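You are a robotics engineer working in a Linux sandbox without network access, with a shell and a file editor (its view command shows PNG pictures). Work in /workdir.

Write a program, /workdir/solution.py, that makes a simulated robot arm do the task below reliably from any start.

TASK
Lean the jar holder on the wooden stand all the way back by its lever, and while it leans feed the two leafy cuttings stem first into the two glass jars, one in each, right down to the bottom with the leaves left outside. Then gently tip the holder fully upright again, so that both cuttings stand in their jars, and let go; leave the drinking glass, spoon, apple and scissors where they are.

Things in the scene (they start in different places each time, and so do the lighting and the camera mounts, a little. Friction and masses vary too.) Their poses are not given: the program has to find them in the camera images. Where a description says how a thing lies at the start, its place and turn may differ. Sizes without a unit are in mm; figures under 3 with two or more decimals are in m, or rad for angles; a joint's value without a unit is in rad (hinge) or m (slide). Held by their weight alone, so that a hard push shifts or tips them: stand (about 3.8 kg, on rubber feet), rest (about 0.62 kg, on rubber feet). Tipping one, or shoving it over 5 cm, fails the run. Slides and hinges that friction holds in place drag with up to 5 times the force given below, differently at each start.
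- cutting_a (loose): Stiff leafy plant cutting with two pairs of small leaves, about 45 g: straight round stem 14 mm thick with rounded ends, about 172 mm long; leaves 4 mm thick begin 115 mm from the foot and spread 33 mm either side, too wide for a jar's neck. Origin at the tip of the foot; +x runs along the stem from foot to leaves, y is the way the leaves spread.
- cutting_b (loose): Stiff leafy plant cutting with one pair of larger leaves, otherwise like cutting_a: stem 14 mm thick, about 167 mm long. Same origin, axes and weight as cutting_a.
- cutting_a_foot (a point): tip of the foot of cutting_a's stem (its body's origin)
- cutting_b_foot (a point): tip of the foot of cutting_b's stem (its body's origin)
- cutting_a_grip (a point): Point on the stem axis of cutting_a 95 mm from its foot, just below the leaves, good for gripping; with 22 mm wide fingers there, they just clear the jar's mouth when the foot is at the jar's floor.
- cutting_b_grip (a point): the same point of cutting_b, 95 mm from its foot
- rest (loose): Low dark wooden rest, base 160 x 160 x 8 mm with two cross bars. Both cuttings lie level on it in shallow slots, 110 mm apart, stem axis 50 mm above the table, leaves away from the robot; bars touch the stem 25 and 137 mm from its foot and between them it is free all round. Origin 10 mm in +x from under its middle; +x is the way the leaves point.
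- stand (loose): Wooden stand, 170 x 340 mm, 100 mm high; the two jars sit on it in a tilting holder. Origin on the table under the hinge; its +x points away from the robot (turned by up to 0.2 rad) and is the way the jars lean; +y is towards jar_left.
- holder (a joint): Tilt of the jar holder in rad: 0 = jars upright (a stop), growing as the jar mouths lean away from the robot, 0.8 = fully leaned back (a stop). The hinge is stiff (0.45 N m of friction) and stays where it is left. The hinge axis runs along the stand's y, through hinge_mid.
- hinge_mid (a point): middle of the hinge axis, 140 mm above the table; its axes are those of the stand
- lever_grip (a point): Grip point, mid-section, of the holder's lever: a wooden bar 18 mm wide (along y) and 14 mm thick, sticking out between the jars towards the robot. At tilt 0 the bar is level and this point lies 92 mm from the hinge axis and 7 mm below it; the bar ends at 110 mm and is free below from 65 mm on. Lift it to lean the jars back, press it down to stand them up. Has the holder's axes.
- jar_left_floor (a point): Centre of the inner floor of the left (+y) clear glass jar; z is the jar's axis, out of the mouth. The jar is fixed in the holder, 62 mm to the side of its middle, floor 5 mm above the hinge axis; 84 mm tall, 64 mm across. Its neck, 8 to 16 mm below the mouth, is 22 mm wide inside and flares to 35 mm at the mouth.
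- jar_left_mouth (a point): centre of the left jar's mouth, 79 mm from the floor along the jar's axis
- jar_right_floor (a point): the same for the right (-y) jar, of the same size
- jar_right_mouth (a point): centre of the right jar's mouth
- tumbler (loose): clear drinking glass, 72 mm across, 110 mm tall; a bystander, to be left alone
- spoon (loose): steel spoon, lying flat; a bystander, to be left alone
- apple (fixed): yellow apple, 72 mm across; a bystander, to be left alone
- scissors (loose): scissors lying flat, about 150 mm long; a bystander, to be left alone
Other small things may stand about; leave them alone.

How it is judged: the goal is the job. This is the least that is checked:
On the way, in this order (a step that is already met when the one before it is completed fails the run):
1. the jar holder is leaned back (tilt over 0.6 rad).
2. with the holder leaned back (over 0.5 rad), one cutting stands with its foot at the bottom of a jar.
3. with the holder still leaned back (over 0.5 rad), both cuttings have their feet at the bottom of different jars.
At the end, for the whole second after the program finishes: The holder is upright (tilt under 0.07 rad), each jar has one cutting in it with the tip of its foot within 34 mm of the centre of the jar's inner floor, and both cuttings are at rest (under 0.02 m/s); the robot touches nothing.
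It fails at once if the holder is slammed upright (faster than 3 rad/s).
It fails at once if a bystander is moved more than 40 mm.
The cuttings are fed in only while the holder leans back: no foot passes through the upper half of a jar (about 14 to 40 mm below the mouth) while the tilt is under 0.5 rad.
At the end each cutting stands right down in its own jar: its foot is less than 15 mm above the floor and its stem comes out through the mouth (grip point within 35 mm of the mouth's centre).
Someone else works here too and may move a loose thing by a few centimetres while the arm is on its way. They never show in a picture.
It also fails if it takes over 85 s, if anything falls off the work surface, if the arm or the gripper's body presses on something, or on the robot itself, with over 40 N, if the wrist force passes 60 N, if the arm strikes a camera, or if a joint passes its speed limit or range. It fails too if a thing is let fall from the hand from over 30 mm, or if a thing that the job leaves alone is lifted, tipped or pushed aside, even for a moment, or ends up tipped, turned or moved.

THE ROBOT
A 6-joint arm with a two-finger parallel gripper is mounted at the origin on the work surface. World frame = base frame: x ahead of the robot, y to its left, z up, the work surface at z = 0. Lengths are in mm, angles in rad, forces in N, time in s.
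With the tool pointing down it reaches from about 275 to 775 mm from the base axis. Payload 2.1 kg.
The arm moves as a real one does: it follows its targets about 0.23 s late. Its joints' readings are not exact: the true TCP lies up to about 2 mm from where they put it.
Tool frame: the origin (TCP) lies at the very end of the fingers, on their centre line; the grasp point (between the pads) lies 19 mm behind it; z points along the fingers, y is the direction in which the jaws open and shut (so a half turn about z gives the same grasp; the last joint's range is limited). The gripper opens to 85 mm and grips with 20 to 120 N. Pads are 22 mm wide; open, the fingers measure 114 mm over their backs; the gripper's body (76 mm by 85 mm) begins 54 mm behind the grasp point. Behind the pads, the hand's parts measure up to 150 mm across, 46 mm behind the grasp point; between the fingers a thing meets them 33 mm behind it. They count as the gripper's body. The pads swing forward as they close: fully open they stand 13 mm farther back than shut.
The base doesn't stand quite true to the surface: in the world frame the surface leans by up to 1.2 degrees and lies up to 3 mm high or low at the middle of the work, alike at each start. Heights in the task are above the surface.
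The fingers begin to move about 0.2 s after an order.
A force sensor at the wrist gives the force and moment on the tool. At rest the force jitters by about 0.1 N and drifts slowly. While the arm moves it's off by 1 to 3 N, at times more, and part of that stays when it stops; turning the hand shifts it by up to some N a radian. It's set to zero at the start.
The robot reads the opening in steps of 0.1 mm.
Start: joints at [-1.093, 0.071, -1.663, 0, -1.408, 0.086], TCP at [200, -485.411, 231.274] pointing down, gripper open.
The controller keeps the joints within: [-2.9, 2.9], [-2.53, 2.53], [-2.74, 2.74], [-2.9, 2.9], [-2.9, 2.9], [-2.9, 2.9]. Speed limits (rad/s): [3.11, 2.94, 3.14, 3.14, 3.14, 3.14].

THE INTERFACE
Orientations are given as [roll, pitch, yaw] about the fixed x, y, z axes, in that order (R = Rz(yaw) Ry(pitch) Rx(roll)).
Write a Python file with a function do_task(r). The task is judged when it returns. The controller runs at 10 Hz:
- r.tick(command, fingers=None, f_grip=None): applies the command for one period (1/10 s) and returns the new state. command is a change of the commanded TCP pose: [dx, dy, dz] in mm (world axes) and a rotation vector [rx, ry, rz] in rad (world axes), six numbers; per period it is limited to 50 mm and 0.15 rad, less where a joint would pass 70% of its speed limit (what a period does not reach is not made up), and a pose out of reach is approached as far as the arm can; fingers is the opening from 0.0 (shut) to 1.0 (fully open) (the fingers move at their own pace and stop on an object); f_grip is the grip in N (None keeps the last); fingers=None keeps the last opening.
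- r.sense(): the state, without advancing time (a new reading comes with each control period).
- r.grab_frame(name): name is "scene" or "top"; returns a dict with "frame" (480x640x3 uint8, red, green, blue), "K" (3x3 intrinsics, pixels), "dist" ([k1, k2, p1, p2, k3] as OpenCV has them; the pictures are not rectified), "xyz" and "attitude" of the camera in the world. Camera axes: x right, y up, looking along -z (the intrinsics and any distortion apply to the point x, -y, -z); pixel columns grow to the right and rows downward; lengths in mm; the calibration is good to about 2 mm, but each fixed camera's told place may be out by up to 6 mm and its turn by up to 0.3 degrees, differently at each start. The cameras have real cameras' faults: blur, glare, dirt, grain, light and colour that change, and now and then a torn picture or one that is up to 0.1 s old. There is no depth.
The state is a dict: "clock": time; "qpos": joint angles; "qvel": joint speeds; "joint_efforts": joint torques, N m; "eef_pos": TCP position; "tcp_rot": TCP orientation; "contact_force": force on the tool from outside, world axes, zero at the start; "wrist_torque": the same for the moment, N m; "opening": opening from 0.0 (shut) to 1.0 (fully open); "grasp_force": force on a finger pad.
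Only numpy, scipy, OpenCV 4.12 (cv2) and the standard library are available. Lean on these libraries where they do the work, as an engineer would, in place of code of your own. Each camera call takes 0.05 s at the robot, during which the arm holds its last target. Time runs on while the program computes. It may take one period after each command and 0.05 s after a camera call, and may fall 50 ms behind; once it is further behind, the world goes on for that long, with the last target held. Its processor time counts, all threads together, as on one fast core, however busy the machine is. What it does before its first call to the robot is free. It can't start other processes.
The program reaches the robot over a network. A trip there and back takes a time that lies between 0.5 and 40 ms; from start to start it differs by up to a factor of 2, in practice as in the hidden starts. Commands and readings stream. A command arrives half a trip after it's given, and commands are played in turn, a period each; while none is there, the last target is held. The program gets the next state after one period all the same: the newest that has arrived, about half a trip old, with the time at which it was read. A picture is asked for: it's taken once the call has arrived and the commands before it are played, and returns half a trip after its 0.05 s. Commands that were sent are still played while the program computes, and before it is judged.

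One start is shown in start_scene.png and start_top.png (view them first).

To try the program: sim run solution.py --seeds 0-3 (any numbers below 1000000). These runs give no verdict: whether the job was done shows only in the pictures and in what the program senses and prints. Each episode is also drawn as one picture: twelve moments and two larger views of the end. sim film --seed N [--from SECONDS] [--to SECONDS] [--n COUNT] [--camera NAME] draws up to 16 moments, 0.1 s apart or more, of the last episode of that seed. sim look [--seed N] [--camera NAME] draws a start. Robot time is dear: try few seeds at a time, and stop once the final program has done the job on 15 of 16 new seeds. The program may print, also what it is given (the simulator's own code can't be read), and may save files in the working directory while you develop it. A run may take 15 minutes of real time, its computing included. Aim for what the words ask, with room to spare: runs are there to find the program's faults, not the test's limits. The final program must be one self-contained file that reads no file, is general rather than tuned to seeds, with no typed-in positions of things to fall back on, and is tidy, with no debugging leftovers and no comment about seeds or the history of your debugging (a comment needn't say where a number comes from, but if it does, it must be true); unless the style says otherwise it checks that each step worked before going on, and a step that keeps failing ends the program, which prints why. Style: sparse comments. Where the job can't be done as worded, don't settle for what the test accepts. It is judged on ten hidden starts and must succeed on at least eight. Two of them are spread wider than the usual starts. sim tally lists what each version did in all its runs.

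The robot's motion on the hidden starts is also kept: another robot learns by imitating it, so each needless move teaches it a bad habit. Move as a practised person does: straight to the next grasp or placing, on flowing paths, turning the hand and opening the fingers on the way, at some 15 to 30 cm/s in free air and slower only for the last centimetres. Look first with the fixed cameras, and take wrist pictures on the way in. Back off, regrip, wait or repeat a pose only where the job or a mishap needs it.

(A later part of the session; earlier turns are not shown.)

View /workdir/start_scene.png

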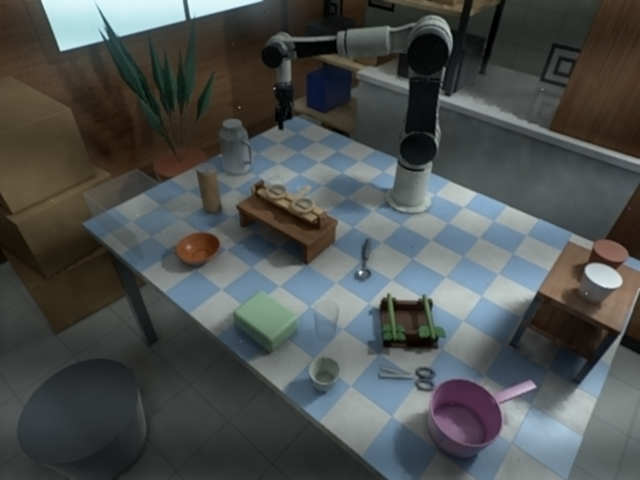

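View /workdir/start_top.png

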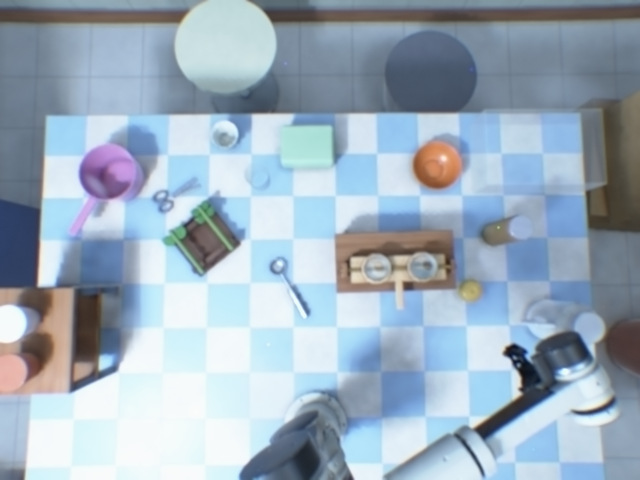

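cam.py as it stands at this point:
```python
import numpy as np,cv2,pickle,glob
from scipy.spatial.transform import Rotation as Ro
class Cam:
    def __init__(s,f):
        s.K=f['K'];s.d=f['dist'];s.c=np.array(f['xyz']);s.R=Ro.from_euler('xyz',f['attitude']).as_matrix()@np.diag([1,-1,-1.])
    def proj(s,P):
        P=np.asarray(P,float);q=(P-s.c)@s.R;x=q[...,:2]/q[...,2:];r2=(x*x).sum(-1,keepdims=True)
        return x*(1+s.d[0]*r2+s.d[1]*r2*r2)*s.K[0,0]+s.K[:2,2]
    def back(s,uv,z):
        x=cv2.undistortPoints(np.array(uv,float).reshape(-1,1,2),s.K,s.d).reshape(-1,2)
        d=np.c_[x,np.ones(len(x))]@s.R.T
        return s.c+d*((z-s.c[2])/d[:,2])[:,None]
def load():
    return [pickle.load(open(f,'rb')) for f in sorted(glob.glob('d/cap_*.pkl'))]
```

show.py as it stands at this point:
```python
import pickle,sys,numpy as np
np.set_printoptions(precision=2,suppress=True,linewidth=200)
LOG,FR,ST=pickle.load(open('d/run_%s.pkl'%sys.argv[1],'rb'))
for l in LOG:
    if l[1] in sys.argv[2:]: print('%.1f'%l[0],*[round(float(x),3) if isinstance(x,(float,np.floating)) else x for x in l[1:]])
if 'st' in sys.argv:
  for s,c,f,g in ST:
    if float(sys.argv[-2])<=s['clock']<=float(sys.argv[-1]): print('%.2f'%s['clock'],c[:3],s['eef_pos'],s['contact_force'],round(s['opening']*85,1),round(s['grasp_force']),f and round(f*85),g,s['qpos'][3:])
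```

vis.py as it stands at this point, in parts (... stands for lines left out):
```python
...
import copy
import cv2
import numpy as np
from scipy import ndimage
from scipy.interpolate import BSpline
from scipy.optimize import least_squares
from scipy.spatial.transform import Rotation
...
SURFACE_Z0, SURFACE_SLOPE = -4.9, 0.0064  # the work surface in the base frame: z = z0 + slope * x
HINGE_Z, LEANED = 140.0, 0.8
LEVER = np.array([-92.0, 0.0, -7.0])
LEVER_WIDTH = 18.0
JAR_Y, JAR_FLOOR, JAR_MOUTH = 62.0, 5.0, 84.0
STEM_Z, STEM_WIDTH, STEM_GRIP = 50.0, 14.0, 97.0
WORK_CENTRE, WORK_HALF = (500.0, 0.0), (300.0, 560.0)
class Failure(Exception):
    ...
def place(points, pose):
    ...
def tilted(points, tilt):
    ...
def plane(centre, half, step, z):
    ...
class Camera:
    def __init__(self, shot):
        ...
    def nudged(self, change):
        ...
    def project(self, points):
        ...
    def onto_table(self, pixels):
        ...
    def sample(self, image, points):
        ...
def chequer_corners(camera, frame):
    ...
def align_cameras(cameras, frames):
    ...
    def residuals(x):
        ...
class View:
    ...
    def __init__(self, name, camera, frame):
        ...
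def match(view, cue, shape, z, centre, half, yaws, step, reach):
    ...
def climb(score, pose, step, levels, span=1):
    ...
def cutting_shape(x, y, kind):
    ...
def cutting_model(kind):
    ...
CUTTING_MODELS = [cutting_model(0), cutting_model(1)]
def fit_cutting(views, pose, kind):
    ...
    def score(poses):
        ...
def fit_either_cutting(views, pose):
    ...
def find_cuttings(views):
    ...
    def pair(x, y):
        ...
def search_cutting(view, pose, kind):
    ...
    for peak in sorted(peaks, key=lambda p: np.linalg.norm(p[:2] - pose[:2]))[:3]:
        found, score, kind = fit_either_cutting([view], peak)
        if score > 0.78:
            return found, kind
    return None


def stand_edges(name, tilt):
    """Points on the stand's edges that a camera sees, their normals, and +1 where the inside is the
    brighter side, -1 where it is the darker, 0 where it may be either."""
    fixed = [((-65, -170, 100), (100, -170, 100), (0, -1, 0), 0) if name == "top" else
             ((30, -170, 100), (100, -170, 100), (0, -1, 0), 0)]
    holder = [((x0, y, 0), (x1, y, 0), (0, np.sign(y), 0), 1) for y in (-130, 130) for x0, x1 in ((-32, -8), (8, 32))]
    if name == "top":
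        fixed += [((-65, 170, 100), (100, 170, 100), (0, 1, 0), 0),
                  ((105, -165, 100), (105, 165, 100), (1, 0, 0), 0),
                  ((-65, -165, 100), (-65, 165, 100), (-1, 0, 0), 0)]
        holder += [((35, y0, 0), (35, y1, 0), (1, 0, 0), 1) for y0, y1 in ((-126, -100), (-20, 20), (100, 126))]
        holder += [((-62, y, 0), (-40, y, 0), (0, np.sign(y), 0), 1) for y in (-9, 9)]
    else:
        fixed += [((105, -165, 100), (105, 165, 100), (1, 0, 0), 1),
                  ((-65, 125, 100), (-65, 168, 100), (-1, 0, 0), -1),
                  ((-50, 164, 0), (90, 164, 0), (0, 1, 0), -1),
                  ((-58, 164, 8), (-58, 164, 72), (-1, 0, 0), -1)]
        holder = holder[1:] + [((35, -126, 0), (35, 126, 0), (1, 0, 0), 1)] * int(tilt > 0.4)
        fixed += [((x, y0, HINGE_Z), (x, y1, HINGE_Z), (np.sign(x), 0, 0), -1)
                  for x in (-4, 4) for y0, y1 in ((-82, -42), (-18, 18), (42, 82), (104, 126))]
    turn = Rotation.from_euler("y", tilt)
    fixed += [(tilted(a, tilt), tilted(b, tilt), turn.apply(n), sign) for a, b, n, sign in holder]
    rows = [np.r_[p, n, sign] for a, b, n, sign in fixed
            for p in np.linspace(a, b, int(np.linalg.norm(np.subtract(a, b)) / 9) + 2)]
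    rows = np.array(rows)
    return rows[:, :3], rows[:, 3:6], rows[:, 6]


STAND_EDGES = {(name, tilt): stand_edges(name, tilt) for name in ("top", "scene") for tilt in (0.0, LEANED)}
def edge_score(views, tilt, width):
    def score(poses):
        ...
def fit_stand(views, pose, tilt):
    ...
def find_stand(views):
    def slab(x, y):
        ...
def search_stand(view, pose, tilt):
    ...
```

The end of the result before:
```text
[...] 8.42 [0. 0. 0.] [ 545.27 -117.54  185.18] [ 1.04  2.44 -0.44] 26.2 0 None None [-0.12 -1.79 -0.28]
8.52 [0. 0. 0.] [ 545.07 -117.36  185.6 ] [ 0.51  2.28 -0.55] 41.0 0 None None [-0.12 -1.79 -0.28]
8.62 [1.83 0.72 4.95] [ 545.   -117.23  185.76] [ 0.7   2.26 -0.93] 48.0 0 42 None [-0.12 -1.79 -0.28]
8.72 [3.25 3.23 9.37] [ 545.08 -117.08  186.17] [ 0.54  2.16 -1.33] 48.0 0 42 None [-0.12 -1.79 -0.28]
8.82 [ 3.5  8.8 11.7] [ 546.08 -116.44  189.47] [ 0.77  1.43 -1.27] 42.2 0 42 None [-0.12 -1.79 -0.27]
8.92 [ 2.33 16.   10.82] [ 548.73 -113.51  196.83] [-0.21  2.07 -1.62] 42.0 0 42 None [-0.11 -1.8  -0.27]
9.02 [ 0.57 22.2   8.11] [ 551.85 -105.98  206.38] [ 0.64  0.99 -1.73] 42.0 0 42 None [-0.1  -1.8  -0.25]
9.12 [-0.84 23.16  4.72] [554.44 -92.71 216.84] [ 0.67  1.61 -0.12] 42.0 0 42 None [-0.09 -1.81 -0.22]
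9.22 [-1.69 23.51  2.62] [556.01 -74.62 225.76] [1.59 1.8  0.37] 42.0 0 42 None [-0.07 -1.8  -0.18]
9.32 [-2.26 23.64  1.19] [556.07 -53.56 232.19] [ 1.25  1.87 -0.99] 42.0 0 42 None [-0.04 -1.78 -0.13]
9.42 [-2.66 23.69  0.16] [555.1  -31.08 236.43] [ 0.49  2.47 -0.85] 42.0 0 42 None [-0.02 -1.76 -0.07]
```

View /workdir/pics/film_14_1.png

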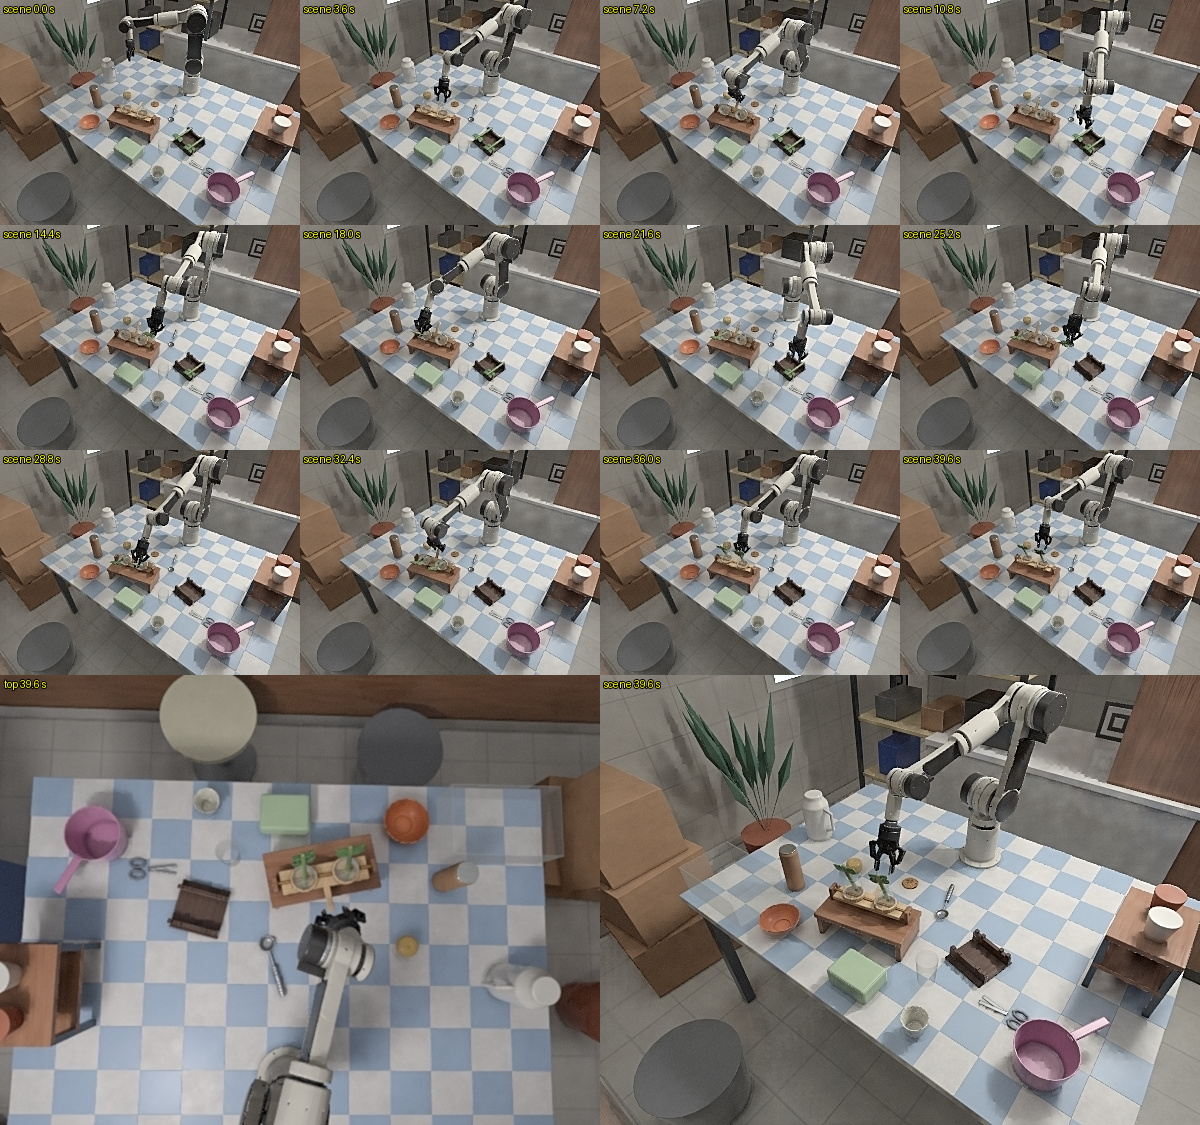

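```bash
cd /workdir; cat > mom.py <<'E'
import pickle,sys,numpy as np
from scipy.spatial.transform import Rotation as Ro
np.set_printoptions(precision=2,suppress=True,linewidth=200)
L,F=pickle.load(open('d/probe.pkl','rb'))
S=[l[3] for l in L]
for i,s in enumerate(S):
    if s['contact_force'][2]>20 and S[i+1]['contact_force'][2]<20: print(s['contact_force']-S[i+8]['contact_force'],s['wrist_torque']-S[i+8]['wrist_torque'])
LOG,FR,ST=pickle.load(open('d/run_431042.pkl','rb'))
for s,*_ in ST:
    t=s['clock']
    if 4.3<t<8.7 or 33.3<t<37.4:
        e=Ro.from_euler('xyz',s['tcp_rot']);Y=Ro.from_euler('z',-.21);z=e.apply([0,0,1])
        h=np.array([617-.9,-101.8,139]);g=Y.apply(s['eef_pos']-19*z-h)
        print('%.1f'%t,'hand %.3f pos %.3f r %.1f y %.1f'%(.4+e.as_euler('xyz')[1],np.arctan2(g[2],-g[0])+.076,np.hypot(g[0],g[2]),g[1]),Y.apply(s['contact_force']),Y.apply(s['wrist_torque']),
          np.array([Y.apply(s['wrist_torque']+np.cross(s['eef_pos']-d*z-h,s['contact_force'])/1000)[1] for d in(0,150,170)]))
E
python3 mom.py; sim film --seed 1 --from 6.6 --to 8.6 --n 6
```

```text
[-4.57  7.2  30.96] [ 1.47  0.94 -0.  ]
[-9.03 -2.03 30.86] [-0.48  1.68 -0.01]
[-6.49  1.43 23.1 ] [ 0.15  1.48 -0.01]
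[-6.98 -8.35 35.35] [-1.48  1.31 -0.02]
4.3 hand -0.000 pos 0.005 r 92.4 y -0.5 [0.47 1.87 0.54] [-0.01  0.25  0.04] [0.29 0.38 0.4 ]
4.4 hand -0.000 pos 0.001 r 92.2 y -0.5 [0.39 1.9  0.74] [-0.01  0.25  0.03] [0.3  0.4  0.41]
4.5 hand -0.001 pos -0.001 r 92.1 y -0.5 [0.47 1.95 0.45] [-0.    0.25  0.03] [0.27 0.37 0.38]
4.6 hand -0.000 pos -0.003 r 92.1 y -0.5 [0.33 1.93 0.42] [-0.    0.25  0.03] [0.28 0.35 0.36]
4.7 hand -0.001 pos -0.002 r 92.0 y -1.0 [-3.89 -1.09  2.94] [-0.4   0.72 -0.22] [1.07 0.7  0.65]
4.8 hand -0.001 pos -0.001 r 92.0 y -0.9 [-7.02 -1.12  5.74] [-0.43  1.   -0.24] [1.65 1.02 0.94]
4.9 hand -0.001 pos -0.001 r 92.0 y -0.9 [-6.96 -1.36  5.67] [-0.43  1.   -0.25] [1.65 1.02 0.93]
5.0 hand -0.001 pos -0.001 r 92.0 y -0.9 [-6.96 -1.44  5.25] [-0.46  1.   -0.25] [1.61 0.96 0.87]
5.1 hand 0.001 pos -0.001 r 92.1 y -1.0 [ 0.13 -1.59 -3.26] [-0.5   0.43 -0.17] [ 0.15 -0.02 -0.05]
5.2 hand 0.011 pos 0.005 r 92.2 y -0.9 [ 3.32 -2.52 -6.  ] [-0.7  -0.05 -0.23] [-0.64 -0.51 -0.5 ]
5.3 hand 0.031 pos 0.025 r 92.2 y -0.9 [ 1.18 -3.88 -5.67] [-0.89  0.19 -0.35] [-0.32 -0.46 -0.48]
5.4 hand 0.062 pos 0.054 r 92.2 y -0.9 [-0.58 -5.03 -6.34] [-1.07  0.41 -0.42] [-0.12 -0.52 -0.57]
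5.5 hand 0.104 pos 0.093 r 92.2 y -0.9 [-4.09 -5.57 -3.98] [-1.24  0.77 -0.45] [ 0.49 -0.27 -0.37]
5.6 hand 0.153 pos 0.139 r 92.3 y -0.9 [-7.89 -4.91 -2.94] [-1.3   1.14 -0.44] [ 0.99 -0.27 -0.44]
5.7 hand 0.206 pos 0.188 r 92.3 y -0.9 [-10.93  -4.62  -1.93] [-1.2   1.41 -0.36] [ 1.33 -0.34 -0.56]
5.8 hand 0.260 pos 0.241 r 92.4 y -0.9 [-12.31  -3.64  -0.4 ] [-1.03  1.57 -0.26] [ 1.58 -0.26 -0.51]
5.9 hand 0.315 pos 0.296 r 92.4 y -0.9 [-13.03  -2.44   0.47] [-0.85  1.66 -0.16] [ 1.68 -0.26 -0.52]
6.0 hand 0.370 pos 0.351 r 92.5 y -0.9 [-12.75  -1.5    1.49] [-0.7   1.72 -0.1 ] [ 1.77 -0.14 -0.39]
6.1 hand 0.426 pos 0.407 r 92.5 y -0.9 [-12.58  -0.84   1.99] [-0.57  1.75 -0.06] [ 1.79 -0.11 -0.36]
6.2 hand 0.481 pos 0.463 r 92.6 y -0.9 [-12.72  -0.14   3.07] [-0.47  1.76 -0.02] [ 1.82 -0.12 -0.37]
6.3 hand 0.536 pos 0.519 r 92.6 y -0.9 [-13.04  -0.44   1.81] [-0.36  1.79  0.02] [ 1.68 -0.3  -0.56]
6.4 hand 0.589 pos 0.572 r 92.7 y -0.9 [-13.24   0.33   4.33] [-0.27  1.95  0.03] [ 1.98 -0.09 -0.36]
6.5 hand 0.637 pos 0.619 r 92.7 y -0.9 [-14.38  -0.06   5.68] [-0.19  2.11  0.03] [ 2.16 -0.14 -0.44]
6.6 hand 0.677 pos 0.659 r 92.7 y -0.9 [-14.     0.53   5.67] [-0.16  2.1   0.07] [ 2.11 -0.14 -0.44]
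6.7 hand 0.707 pos 0.691 r 92.7 y -0.9 [-13.75  -0.76   5.8 ] [-0.17  1.96  0.09] [ 1.95 -0.28 -0.58]
6.8 hand 0.731 pos 0.715 r 92.7 y -0.9 [-11.83  -0.18   3.58] [-0.19  1.78  0.13] [ 1.62 -0.23 -0.48]
6.9 hand 0.749 pos 0.732 r 92.5 y -0.8 [-11.65  -0.21   0.92] [-0.27  1.1   0.16] [ 0.72 -0.97 -1.19]
7.0 hand 0.761 pos 0.749 r 92.3 y -0.8 [-9.12 -0.94  0.36] [-0.26  0.53  0.17] [ 0.2  -1.1  -1.28]
7.1 hand 0.771 pos 0.763 r 92.1 y -0.8 [-8.02 -0.51 -0.46] [-0.29  0.06  0.2 ] [-0.3  -1.4  -1.54]
7.2 hand 0.779 pos 0.774 r 91.9 y -0.8 [-6.43 -0.97 -1.41] [-0.3  -0.29  0.2 ] [-0.67 -1.49 -1.59]
7.3 hand 0.787 pos 0.784 r 91.8 y -0.8 [-5.97 -1.62 -1.3 ] [-0.3  -0.55  0.22] [-0.9  -1.66 -1.76]
7.4 hand 0.794 pos 0.794 r 91.7 y -0.8 [-5.4  -1.45 -1.42] [-0.29 -0.76  0.22] [-1.1  -1.77 -1.86]
7.5 hand 0.802 pos 0.804 r 91.6 y -0.8 [-5.14 -1.21 -0.68] [-0.28 -0.92  0.21] [-1.19 -1.86 -1.95]
7.6 hand 0.811 pos 0.808 r 91.5 y -0.8 [-5.48 -1.78 -5.41] [-0.46 -0.46  0.51] [-1.11 -1.54 -1.6 ]
7.7 hand 0.820 pos 0.813 r 91.4 y -0.8 [-5.35 -1.68 -3.  ] [-0.42 -0.52  0.5 ] [-0.98 -1.53 -1.6 ]
7.8 hand 0.827 pos 0.824 r 91.3 y -0.8 [-5.52 -1.46 -1.98] [-0.37 -0.62  0.48] [-1.02 -1.65 -1.73]
7.9 hand 0.835 pos 0.834 r 91.2 y -0.8 [-5.77 -1.59 -1.53] [-0.33 -0.68  0.46] [-1.05 -1.74 -1.83]
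8.0 hand 0.843 pos 0.843 r 91.1 y -0.8 [-5.48 -1.06 -0.16] [-0.29 -0.75  0.45] [-1.01 -1.75 -1.84]
8.1 hand 0.850 pos 0.852 r 90.9 y -0.8 [-6.55 -1.36 -2.34] [-0.45 -0.37  0.1 ] [-0.84 -1.57 -1.67]
8.2 hand 0.860 pos 0.854 r 90.8 y -0.8 [-5.99 -1.51 -3.61] [-0.42 -0.29  0.55] [-0.83 -1.4  -1.47]
8.3 hand 0.864 pos 0.853 r 90.8 y -0.8 [-8.08 -1.75  0.17] [-0.38  0.09  0.55] [-0.27 -1.37 -1.52]
8.4 hand 0.858 pos 0.854 r 90.1 y -0.6 [ 1.53  2.17 -0.44] [ 0.04 -0.31  0.02] [-0.27 -0.03 -0.  ]
8.5 hand 0.854 pos 0.856 r 90.5 y -0.4 [ 0.97  2.13 -0.55] [ 0.03 -0.29  0.03] [-0.29 -0.12 -0.1 ]
8.6 hand 0.852 pos 0.857 r 90.7 y -0.2 [ 1.16  2.06 -0.93] [ 0.03 -0.29  0.03] [-0.3  -0.08 -0.05]
33.3 hand 0.799 pos 0.830 r 89.8 y 1.4 [ 4.15 -6.4   1.68] [-1.05 -0.58  0.77] [-0.28  0.2   0.26]
33.4 hand 0.798 pos 0.830 r 89.8 y 1.4 [ 4.86 -4.59  3.16] [-0.8  -0.63  0.64] [-0.19  0.3   0.37]
33.5 hand 0.798 pos 0.830 r 89.8 y 1.3 [ 4.38 -2.9   1.68] [-0.55 -0.63  0.52] [-0.32  0.19  0.26]
33.6 hand 0.798 pos 0.830 r 89.8 y 1.3 [ 3.54 -1.39  0.93] [-0.35 -0.57  0.41] [-0.35  0.09  0.14]
33.7 hand 0.798 pos 0.830 r 89.8 y 1.3 [ 3.25 -1.1   2.51] [-0.37 -0.36  0.4 ] [-0.03  0.27  0.31]
33.8 hand 0.799 pos 0.830 r 89.8 y 1.3 [ 3.29 -1.24  4.66] [-0.38 -0.19  0.39] [0.29 0.48 0.5 ]
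33.9 hand 0.799 pos 0.830 r 89.8 y 1.3 [ 2.82 -0.44  6.  ] [-0.29 -0.11  0.33] [0.45 0.49 0.49]
34.0 hand 0.799 pos 0.830 r 89.8 y 1.3 [2.78 0.08 5.8 ] [-0.2  -0.09  0.29] [0.45 0.5  0.5 ]
34.1 hand 0.799 pos 0.830 r 89.8 y 1.2 [2.68 0.66 5.81] [-0.14 -0.09  0.26] [0.45 0.49 0.49]
34.2 hand 0.798 pos 0.829 r 89.8 y 1.2 [ 2.45  1.68 12.02] [0.04 0.38 0.17] [1.37 1.01 0.96]
34.3 hand 0.789 pos 0.819 r 89.7 y 1.3 [ 0.41  1.88 14.47] [0.1  0.78 0.11] [1.86 1.1  0.99]
34.4 hand 0.770 pos 0.798 r 89.7 y 1.3 [-0.54  2.75 15.26] [0.16 0.94 0.08] [2.05 1.14 1.02]
34.5 hand 0.740 pos 0.768 r 89.6 y 1.3 [-0.36  3.17 16.31] [0.19 1.03 0.06] [2.25 1.38 1.26]
34.6 hand 0.699 pos 0.727 r 89.6 y 1.3 [-1.36  3.03 16.02] [0.21 0.96 0.05] [2.14 1.24 1.12]
34.7 hand 0.650 pos 0.679 r 89.5 y 1.3 [-1.29  2.13 13.95] [0.19 0.75 0.03] [1.8  1.1  1.01]
34.8 hand 0.597 pos 0.627 r 89.4 y 1.3 [-0.56  2.75 12.71] [0.15 0.57 0.03] [1.57 1.12 1.06]
34.9 hand 0.543 pos 0.573 r 89.3 y 1.3 [-0.05  1.8  12.42] [0.1  0.48 0.05] [1.49 1.21 1.18]
35.0 hand 0.488 pos 0.517 r 89.3 y 1.3 [-1.63  1.31 12.27] [0.07 0.44 0.04] [1.42 1.01 0.96]
35.1 hand 0.433 pos 0.461 r 89.2 y 1.3 [-1.12  1.54 12.9 ] [0.02 0.43 0.04] [1.49 1.26 1.23]
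35.2 hand 0.378 pos 0.404 r 89.1 y 1.3 [-2.56  1.19 12.34] [-0.04  0.45  0.02] [1.46 1.11 1.07]
35.3 hand 0.323 pos 0.347 r 89.0 y 1.3 [-2.3   0.81 12.73] [-0.13  0.45 -0.01] [1.51 1.31 1.28]
35.4 hand 0.268 pos 0.290 r 88.9 y 1.3 [-2.41  1.75 13.12] [-0.23  0.43 -0.04] [1.54 1.44 1.43]
35.5 hand 0.215 pos 0.236 r 88.8 y 1.3 [-2.55 -0.54 12.83] [-0.24  0.24 -0.03] [1.33 1.31 1.31]
35.6 hand 0.167 pos 0.189 r 88.8 y 1.3 [-1.48  0.03 11.7 ] [-0.2  -0.    0.01] [0.99 1.18 1.21]
35.7 hand 0.127 pos 0.150 r 88.7 y 1.3 [-0.18  0.17 11.21] [-0.12 -0.2   0.03] [0.73 1.16 1.22]
35.8 hand 0.096 pos 0.118 r 88.7 y 1.3 [ 0.82  1.43 10.54] [-0.03 -0.36  0.08] [0.5  1.09 1.17]
35.9 hand 0.072 pos 0.094 r 88.7 y 1.3 [ 0.72  1.94 10.75] [ 0.06 -0.46  0.11] [0.41 1.04 1.12]
36.0 hand 0.053 pos 0.075 r 88.6 y 1.3 [ 0.54  2.06 10.06] [ 0.11 -0.52  0.15] [0.3  0.89 0.97]
36.1 hand 0.039 pos 0.061 r 88.6 y 1.3 [ 0.85  1.92 10.19] [ 0.15 -0.53  0.16] [0.28 0.94 1.03]
36.2 hand 0.029 pos 0.049 r 88.6 y 1.3 [0.97 2.11 9.99] [ 0.17 -0.54  0.17] [0.25 0.93 1.02]
36.3 hand 0.019 pos 0.039 r 88.6 y 1.3 [ 0.71  2.31 10.46] [ 0.18 -0.54  0.18] [0.3  0.98 1.07]
36.4 hand 0.011 pos 0.030 r 88.6 y 1.3 [ 0.5   2.03 10.83] [ 0.19 -0.53  0.18] [0.34 1.03 1.12]
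36.5 hand 0.002 pos 0.021 r 88.5 y 1.3 [ 0.1   2.29 10.92] [ 0.2  -0.53  0.19] [0.35 1.   1.09]
36.6 hand -0.005 pos 0.019 r 88.5 y 1.3 [-8.82  5.5  23.73] [0.63 0.18 0.34] [2.3  2.49 2.52]
36.7 hand -0.013 pos 0.018 r 88.5 y 1.2 [-13.95   7.62  33.03] [1.   0.68 0.51] [3.66 3.73 3.74]
36.8 hand -0.016 pos 0.019 r 88.6 y 1.2 [-9.95  7.87 27.71] [1.04 0.44 0.61] [2.9  3.21 3.26]
36.9 hand -0.012 pos 0.005 r 89.4 y 1.4 [-0.13  1.68  0.98] [-0.01  0.27  0.03] [0.35 0.39 0.4 ]
37.0 hand -0.006 pos -0.009 r 90.4 y 1.6 [0.11 1.82 0.99] [-0.01  0.26  0.03] [0.34 0.41 0.42]
37.1 hand -0.004 pos -0.007 r 90.2 y 1.5 [0.45 2.03 0.77] [-0.01  0.24  0.03] [0.29 0.4  0.42]
37.2 hand -0.002 pos -0.001 r 90.8 y 1.7 [0.69 1.77 0.26] [-0.01  0.26  0.03] [0.26 0.38 0.39]
37.3 hand -0.001 pos 0.042 r 92.0 y 2.2 [ 0.84  2.44 -0.33] [0.   0.24 0.04] [0.2  0.3  0.31]
picture: /workdir/pics/part_0_1.png
```

View /workdir/pics/part_0_1.png

```bash
cd /workdir; cat > ov.py <<'E'
from vis import *
import pickle,sys
LOG,FR,ST=pickle.load(open('d/run_%s.pkl'%sys.argv[1],'rb'))
N=('top','scene');fr=[f[2]['frame'] for f in FR[:2]]
cams=dict(zip(N,align_cameras([Camera(f[2]) for f in FR[:2]],fr)));st=find_stand([View(n,cams[n],f) for n,f in zip(N,fr)]);print(st)
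out=[]
for i in map(int,sys.argv[2:]):
    t,n,f=FR[i];tilt=0. if i in(0,1,2,-1,-2) else .8
    c=cams[n].project(place([0,0,110],st));k=5;im=cv2.resize(cv2.getRectSubPix(f['frame'][...,::-1].copy(),(150,110),tuple(c)),None,fx=k,fy=k,interpolation=cv2.INTER_CUBIC)
    im=np.clip(im*(255/np.percentile(im,99)),0,255).astype('u1')
    P=np.vstack([STAND_EDGES[n,tilt][0],tilted([[-110,9,0],[-110,-9,0],[-90,9,0],[-90,-9,0],[0,62,84],[0,-62,84]],tilt)])
    for p in cams[n].project(place(P,st)): cv2.circle(im,tuple(((p-c+[75,55])*k).astype(int)),1,(0,0,255),-1)
    cv2.putText(im,'%.1f'%t,(5,20),0,.7,(0,0,255));out.append(im)
cv2.imwrite('d/ov.png',np.vstack([np.hstack(out[i:i+2]) for i in range(0,len(out),2)]))
E
python3 ov.py 431042 0 1 3 5 -2 -1
```

View /workdir/d/ov.png

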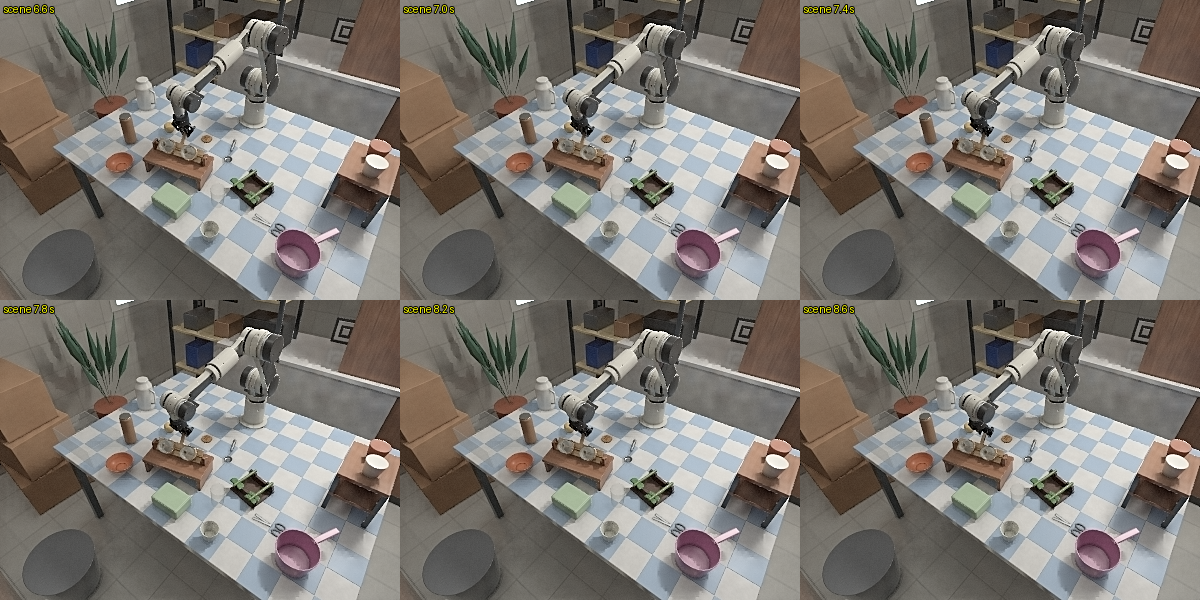

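```text
[ 6.1716000e+02 -1.0184672e+02  2.1371680e-01]
```

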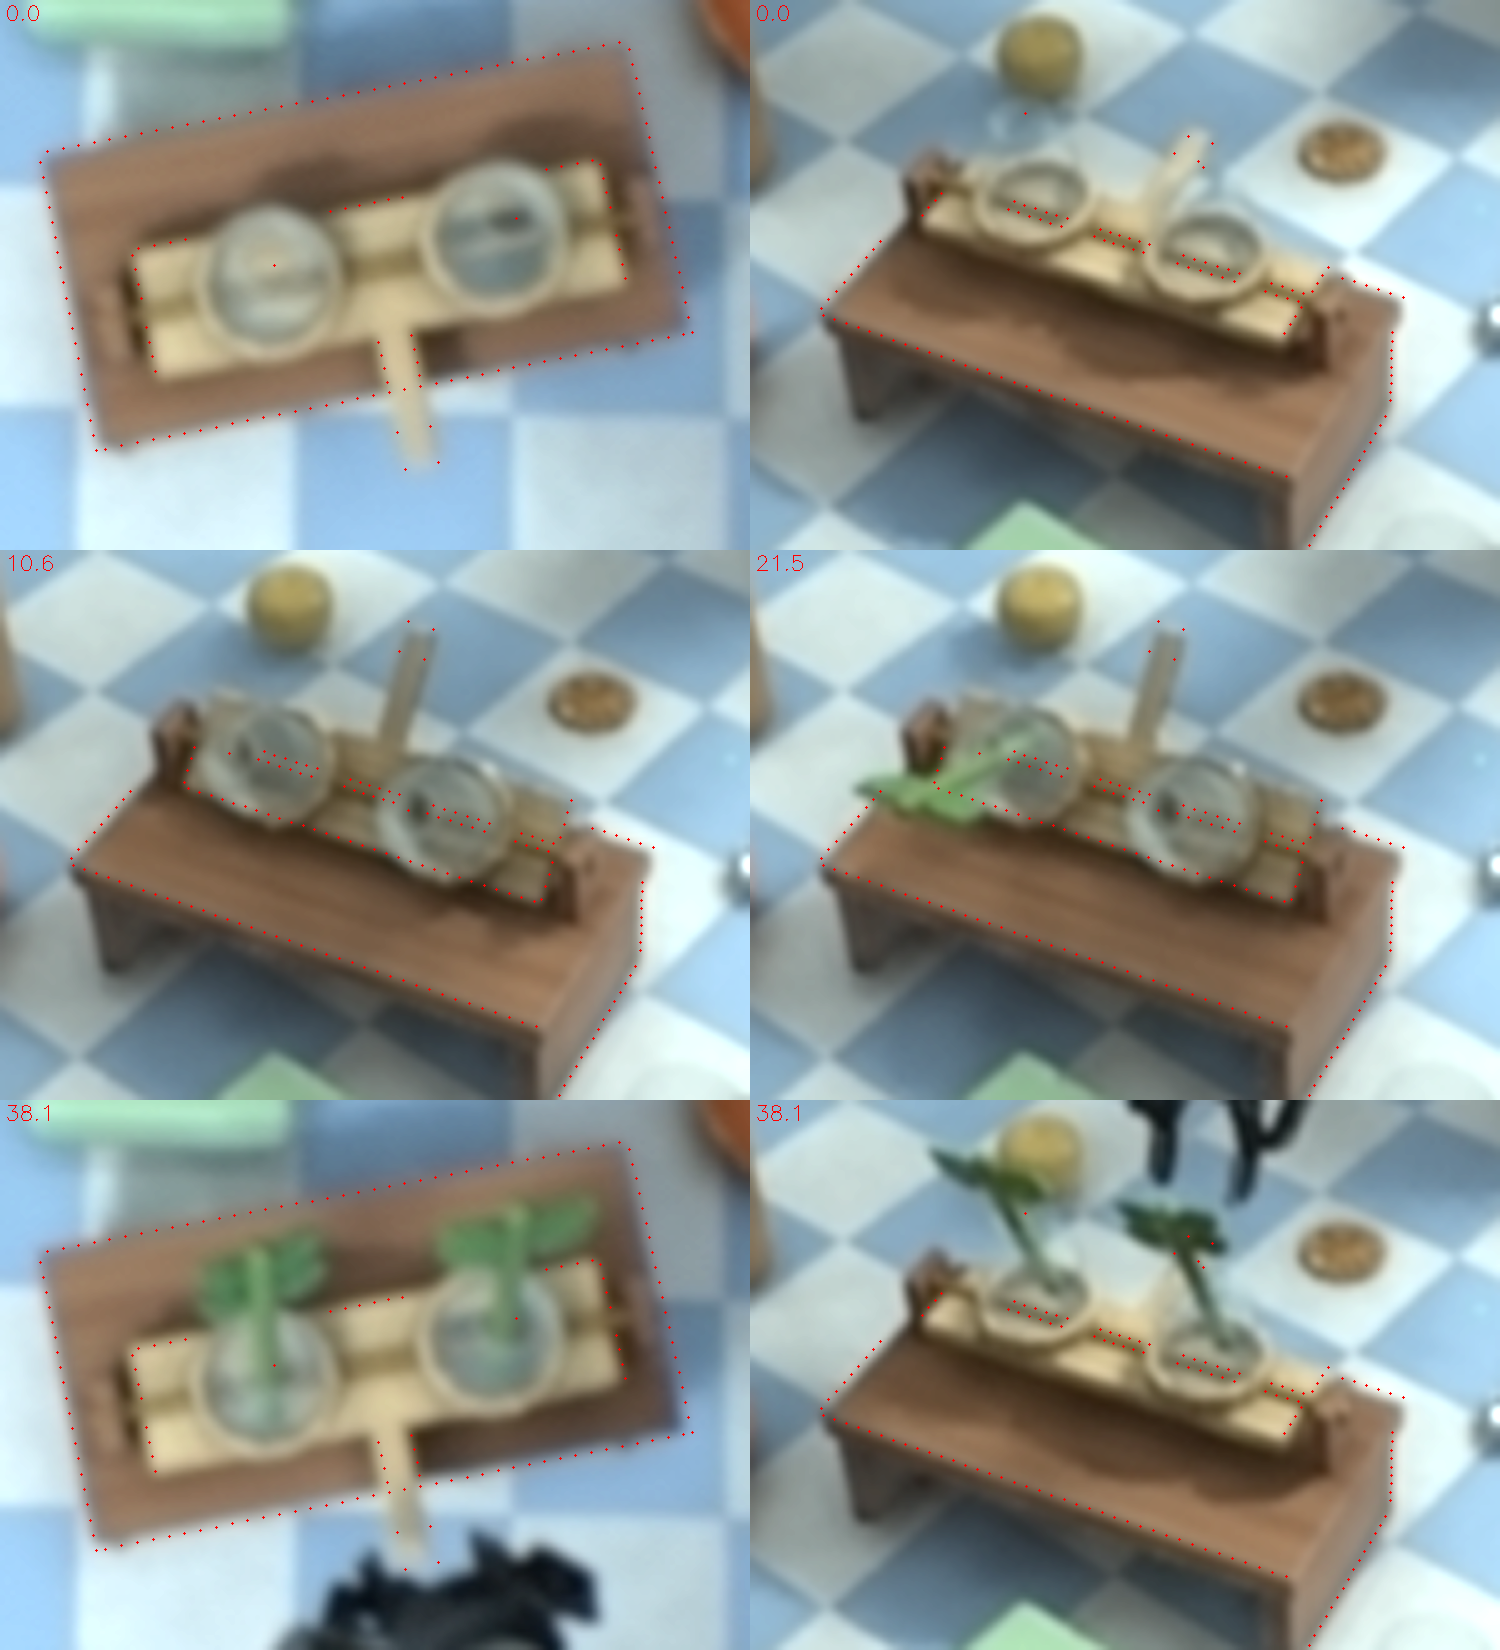

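```bash
cd /workdir; cat > tt.py <<'E'
from vis import *
from cam import load
import pickle
np.set_printoptions(precision=2,suppress=True,linewidth=190)
N=('top','scene');out=[]
x,y=np.mgrid[-128:-66:3.,-24:24.1:3.]
T=ndimage.gaussian_filter(((x>-110)&(abs(y)<=10))*1.,1.5);T-=T.mean();T/=np.linalg.norm(T)
P=np.c_[x.ravel(),y.ravel(),0*x.ravel()-5]
ts=np.arange(-.15,.9,.01);PP=np.array([tilted(P,t) for t in ts])
def tl(cam,f,st):
    f=cv2.GaussianBlur(f.astype('f4'),(0,0),.6);cue=f[...,0]-f[...,2]
    s=cam.sample(cue,place(PP,st));s-=s.mean(1,keepdims=True);sc=s@T.ravel()/np.linalg.norm(s,axis=1);return round(ts[sc.argmax()],2),round(sc.max(),2)
for d in load():
    fr=[d[n][0]['frame'] for n in N];cams=align_cameras([Camera(d[n][0]) for n in N],fr)
    st=find_stand([View(*a) for a in zip(N,cams,fr)])
    print(st,*[tl(cams[1],f['frame'],st) for f in d['scene'][:3]])
    X,Y=np.mgrid[60:-140:-.5,60:-60:-.5];im=cams[1].sample(fr[1],place(np.stack([X,Y,0*X+140],-1),st))[...,::-1].astype(float);im=np.clip(im*255/np.percentile(im,99),0,255).astype('u1').copy();cv2.rectangle(im,(102,190),(138,340),(0,0,255));out.append(im)
    if abs(st[0]-617)<2:
        print([tl(cams[1],f[2]['frame'],st+[2,2,0]) for f in pickle.load(open('d/run_431042.pkl','rb'))[1] if f[1]=='scene'])
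cv2.imwrite('d/ov.png',np.vstack([np.hstack(out[:6]),np.hstack(out[6:])]))
E
python3 tt.py | sed 's/np.float64//g'
```

View /workdir/d/ov.png

```text
[ 599.79 -171.95    0.02] ((0.16), (0.83)) ((0.16), (0.83)) ((0.16), (0.83))
[ 617.02 -101.85    0.22] ((0.09), (0.87)) ((0.09), (0.87)) ((0.09), (0.87))
[((0.11), (0.87)), ((0.12), (0.88)), ((0.83), (0.92)), ((0.81), (0.91)), ((0.82), (0.91)), ((0.56), (0.41)), ((0.86), (0.64)), ((0.81), (0.86)), ((0.18), (0.66))]
[574.93 -85.43  -0.1 ] ((0.16), (0.37)) ((0.17), (0.36)) ((0.17), (0.36))
[ 563.3  -211.79   -0.33] ((0.14), (0.77)) ((0.15), (0.78)) ((0.15), (0.77))
[ 594.77 -206.94   -0.21] ((0.22), (0.75)) ((0.22), (0.75)) ((0.22), (0.75))
[ 452.16 -226.18    0.06] ((0.04), (0.85)) ((0.04), (0.86)) ((0.05), (0.85))
[ 573.38 -210.88   -0.08] ((0.22), (0.81)) ((0.22), (0.81)) ((0.22), (0.81))
[ 494.5  -138.1     0.26] ((0.16), (0.81)) ((0.16), (0.77)) ((0.15), (0.77))
[ 487.1  -162.18    0.04] ((0.09), (0.9)) ((0.08), (0.88)) ((0.09), (0.9))
[ 538.59 -192.09   -0.4 ] ((0.12), (0.78)) ((0.12), (0.79)) ((0.12), (0.78))
[ 507.96 -242.33    0.03] ((0.15), (0.76)) ((0.15), (0.77)) ((0.15), (0.76))
[ 529.63 -194.01   -0.02] ((0.21), (0.7)) ((0.21), (0.69)) ((0.21), (0.71))
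```

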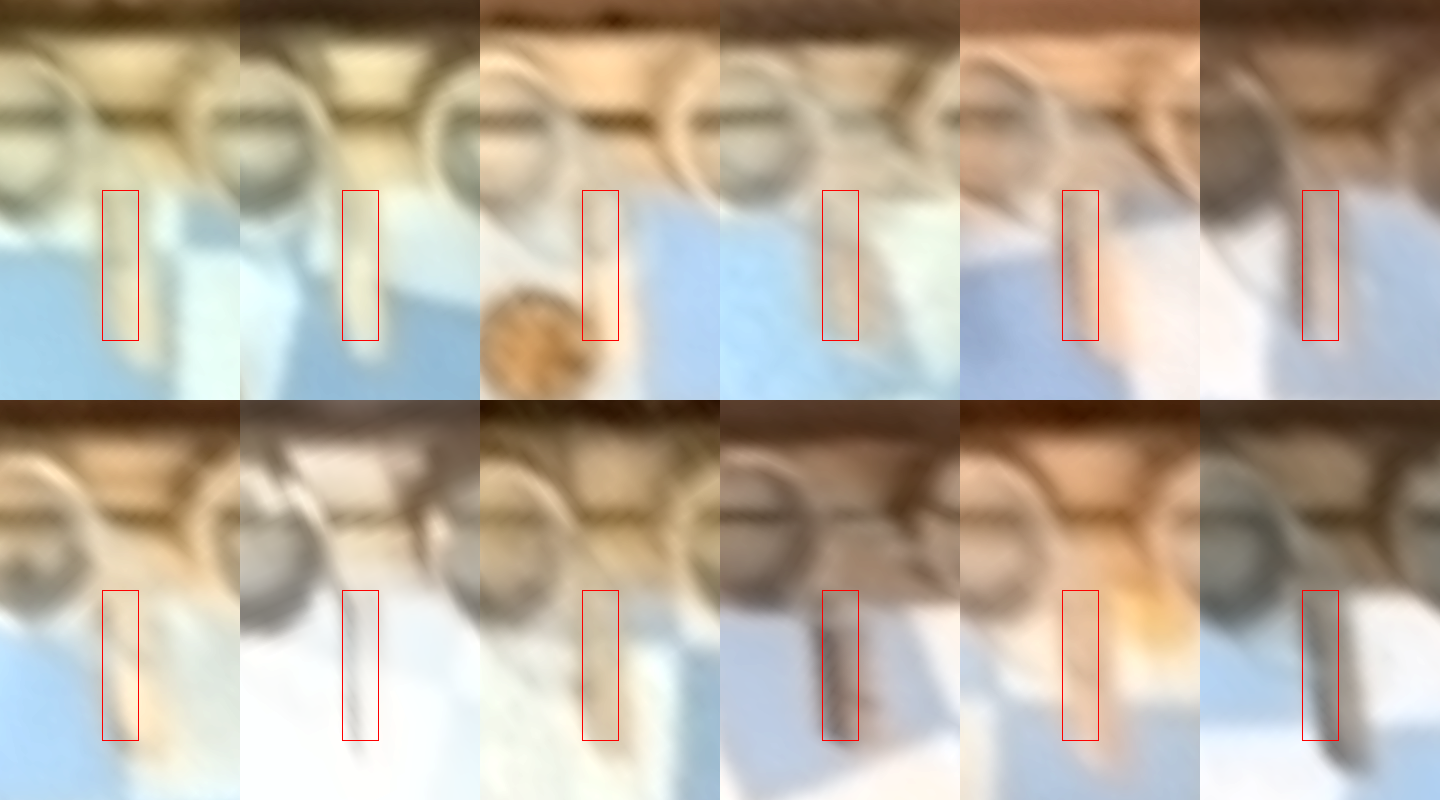

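```bash
cd /workdir; python3 - <<'E'
s=open('vis.py').read()
a=s.index('def stand_edges')
s=s[:a]+'''def stand_edges(name):
    """Points on the stand's edges that a camera sees, their normals, and +1 where the inside is the
    brighter side, -1 where it is the darker, 0 where it may be either. None depends much on the tilt."""
    if name == "top":
        edges = [((-65, y, 100), (100, y, 100), (0, np.sign(y), 0), 0) for y in (-170, 170)]
        edges += [((x, -165, 100), (x, 165, 100), (np.sign(x), 0, 0), 0) for x in (-65, 105)]
        edges += [((x, y, HINGE_Z), (x + 24, y, HINGE_Z), (0, np.sign(y), 0), 1) for y in (-130, 130) for x in (-32, 8)]
        edges += [((-62, y, HINGE_Z), (-40, y, HINGE_Z), (0, np.sign(y), 0), 1) for y in (-9, 9)]
    else:
        edges = [((30, -170, 100), (100, -170, 100), (0, -1, 0), 0),
                 ((-60, 170, 100), (100, 170, 100), (0, 1, 0), 0),
                 ((105, -165, 100), (105, 165, 100), (1, 0, 0), 1),
                 ((-65, 125, 100), (-65, 168, 100), (-1, 0, 0), -1),
                 ((-50, 164, 0), (90, 164, 0), (0, 1, 0), -1),
                 ((-58, 164, 8), (-58, 164, 72), (-1, 0, 0), -1)]
        edges += [((x, y0, HINGE_Z), (x, y1, HINGE_Z), (np.sign(x), 0, 0), -1)
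                  for x in (-4, 4) for y0, y1 in ((-82, -42), (-18, 18), (42, 82), (104, 126))]
    rows = np.array([np.r_[p, normal, sign] for a, b, normal, sign in edges
                     for p in np.linspace(a, b, int(np.linalg.norm(np.subtract(a, b)) / 9) + 2)])
    return rows[:, :3], rows[:, 3:6], rows[:, 6]


STAND_EDGES = {name: stand_edges(name) for name in ("top", "scene")}


def edge_score(views, width):
    def score(poses):
        votes = []
        for view in views:
            points, normals, signs = STAND_EDGES[view.name]
            inside, outside = (view.camera.sample(view.light, place(points + side * normals, poses))
                               for side in (-width, width))
            step = np.where(signs == 0, abs(inside - outside), signs * (inside - outside))
            votes.append(step / (abs(step) + 0.06))
        return np.hstack(votes).mean(1)
    return score


def polish_stand(views, pose):
    return climb(edge_score(views, 2.0), pose, np.array([2.2, 2.2, 0.012]), 6)


def fit_stand(views, pose):
    return polish_stand(views, climb(edge_score(views, 4.0), pose, np.array([5, 5, 0.035]), 2, span=2)[0])


def find_stand(views):
    def slab(x, y):
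        return ((abs(x - 20) < 85) & (abs(y) < 170)) | ((abs(x + 85) < 30) & (abs(y) < 9))

    scores, poses = match(views[0], views[0].wood, slab, 100, WORK_CENTRE, WORK_HALF,
                          np.arange(-0.9, 0.91, 0.06), 8, 200)
    pose, score = fit_stand(views, poses[np.unravel_index(scores.argmax(), scores.shape)])
    return pose if score > 0.25 else None


def search_stand(view, pose):
    x, y, yaw = np.meshgrid(np.arange(-64, 65, 8), np.arange(-64, 65, 8), np.arange(-0.21, 0.22, 0.07))
    poses = pose + np.c_[x.ravel(), y.ravel(), yaw.ravel()]
    return fit_stand([view], poses[edge_score([view], 6.0)(poses[:, None]).argmax()])


def read_tilt(view, stand, tilts):
    """The tilt at which a bar of the lever's size best fits the picture, and how well."""
    x, y = np.mgrid[-128:-66:3.0, -24:25:3.0]
    bar = ndimage.gaussian_filter(1.0 * ((x > -112) & (abs(y) <= 10)), 1.5).ravel()
    bar -= bar.mean()
    points = np.c_[x.ravel(), y.ravel(), np.full(x.size, -3.0)]
    seen = view.camera.sample(view.wood, place(np.array([tilted(points, t) for t in tilts]), stand))
    seen -= seen.mean(1, keepdims=True)
    scores = seen @ bar / (np.linalg.norm(bar) * np.linalg.norm(seen, axis=1) + 1e-6)
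    return tilts[scores.argmax()], scores.max()
'''
open('vis.py','w').write(s)
E
cat > tt.py <<'E'
from vis import *
from cam import load
import pickle
np.set_printoptions(precision=2,suppress=True,linewidth=190)
N=('top','scene');k=np.array([1,1,100]);ts=np.arange(-.1,.9,.01)
for d in load():
    fr=[d[n][0]['frame'] for n in N];cams=align_cameras([Camera(d[n][0]) for n in N],fr)
    V=[View(*a) for a in zip(N,cams,fr)];st=find_stand(V);a=fit_stand(V[:1],st);b=search_stand(V[1],st+[30,-25,.1])
    print(st,(a[0]-st)*k,round(a[1],2),(b[0]-st)*k,round(b[1],2),*[np.array(read_tilt(View('scene',cams[1],f['frame']),st,ts)) for f in d['scene'][:3]])
    if abs(st[0]-617)<2:
        for f in pickle.load(open('d/run_431042.pkl','rb'))[1]:
            v=View(f[1],cams[N.index(f[1])],f[2]['frame']);b=polish_stand([v],st);print('   ',f[0],f[1],(b[0]-st)*k,round(b[1],2),np.array(read_tilt(v,b[0],ts)))
E
python3 tt.py
```

```text
[ 600.05 -172.22    0.02] [-1.24 -0.62  1.33] 0.56 [-0.13  3.   -0.41] 0.54 [0.13 0.87] [0.13 0.85] [0.13 0.85]
[ 617.16 -101.4     0.22] [-0.46 -0.36  0.  ] 0.58 [ 0.12 -0.41 -0.01] 0.58 [0.08 0.83] [0.07 0.83] [0.07 0.86]
    0 top [-0.46 -0.36  0.  ] 0.58 [0.05 0.8 ]
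    0 scene [ 0.17 -0.17  0.09] 0.59 [0.07 0.84]
    3.1417 scene [ 0.11 -0.36 -0.35] 0.59 [0.08 0.81]
    10.6167 scene [ 4.48  2.61 -1.07] 0.42 [0.81 0.91]
    15.2 scene [ 3.81  2.73 -1.49] 0.43 [0.8  0.93]
    21.4833 scene [ 3.95  2.37 -1.81] 0.43 [0.82 0.92]
    25.8667 scene [ 5.07  3.52 -1.07] 0.42 [0.6  0.43]
    25.8667 scene [ 4.67  3.03 -1.17] 0.41 [0.86 0.62]
    31.625 scene [ 3.81  2.73 -1.49] 0.42 [0.8  0.89]
    38.1083 top [ 1.39  2.49 -0.81] 0.6 [-0.06  0.83]
    38.1083 scene [ 1.05  3.01 -1.63] 0.56 [0.15 0.64]
[574.76 -86.8   -0.1 ] [0.   0.29 0.  ] 0.62 [0.49 1.89 0.23] 0.52 [0.1  0.46] [0.09 0.46] [0.08 0.46]
[ 563.35 -211.51   -0.33] [0.17 0.11 0.28] 0.5 [ 0.16  0.07 -0.06] 0.56 [0.11 0.7 ] [0.11 0.69] [0.11 0.68]
[ 595.19 -206.97   -0.21] [-0.48 -0.19 -0.1 ] 0.58 [0.2  0.03 0.32] 0.35 [0.2  0.69] [0.2 0.7] [0.2 0.7]
[ 452.52 -226.28    0.06] [0.68 0.36 0.16] 0.65 [-1.36 -0.44 -1.09] 0.37 [-0.    0.86] [-0.    0.87] [-0.    0.86]
[ 573.84 -210.4    -0.07] [-0.36 -0.83 -0.16] 0.52 [ 0.17  1.47 -0.5 ] 0.51 [0.22 0.7 ] [0.21 0.7 ] [0.22 0.7 ]
[ 494.53 -138.01    0.26] [-1.03 -1.56  1.45] 0.57 [-1.17  2.17 -1.07] 0.54 [0.13 0.82] [0.13 0.8 ] [0.13 0.8 ]
[ 487.36 -161.97    0.04] [-0.49 -0.32  0.44] 0.57 [ 0.28  1.32 -0.73] 0.47 [0.07 0.9 ] [0.06 0.89] [0.08 0.89]
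[ 538.54 -192.6    -0.4 ] [-1.8   1.    1.78] 0.52 [-0.21 -0.49 -0.39] 0.47 [0.09 0.85] [0.09 0.85] [0.09 0.85]
[ 508.04 -242.64    0.04] [-0.11  0.36 -0.09] 0.51 [ 0.7  -1.18 -0.12] 0.5 [0.11 0.78] [0.11 0.79] [0.11 0.78]
[ 530.17 -193.59   -0.02] [ 0.36 -0.6   0.37] 0.55 [-0.48  1.68 -1.08] 0.44 [0.18 0.71] [0.18 0.68] [0.18 0.72]
```

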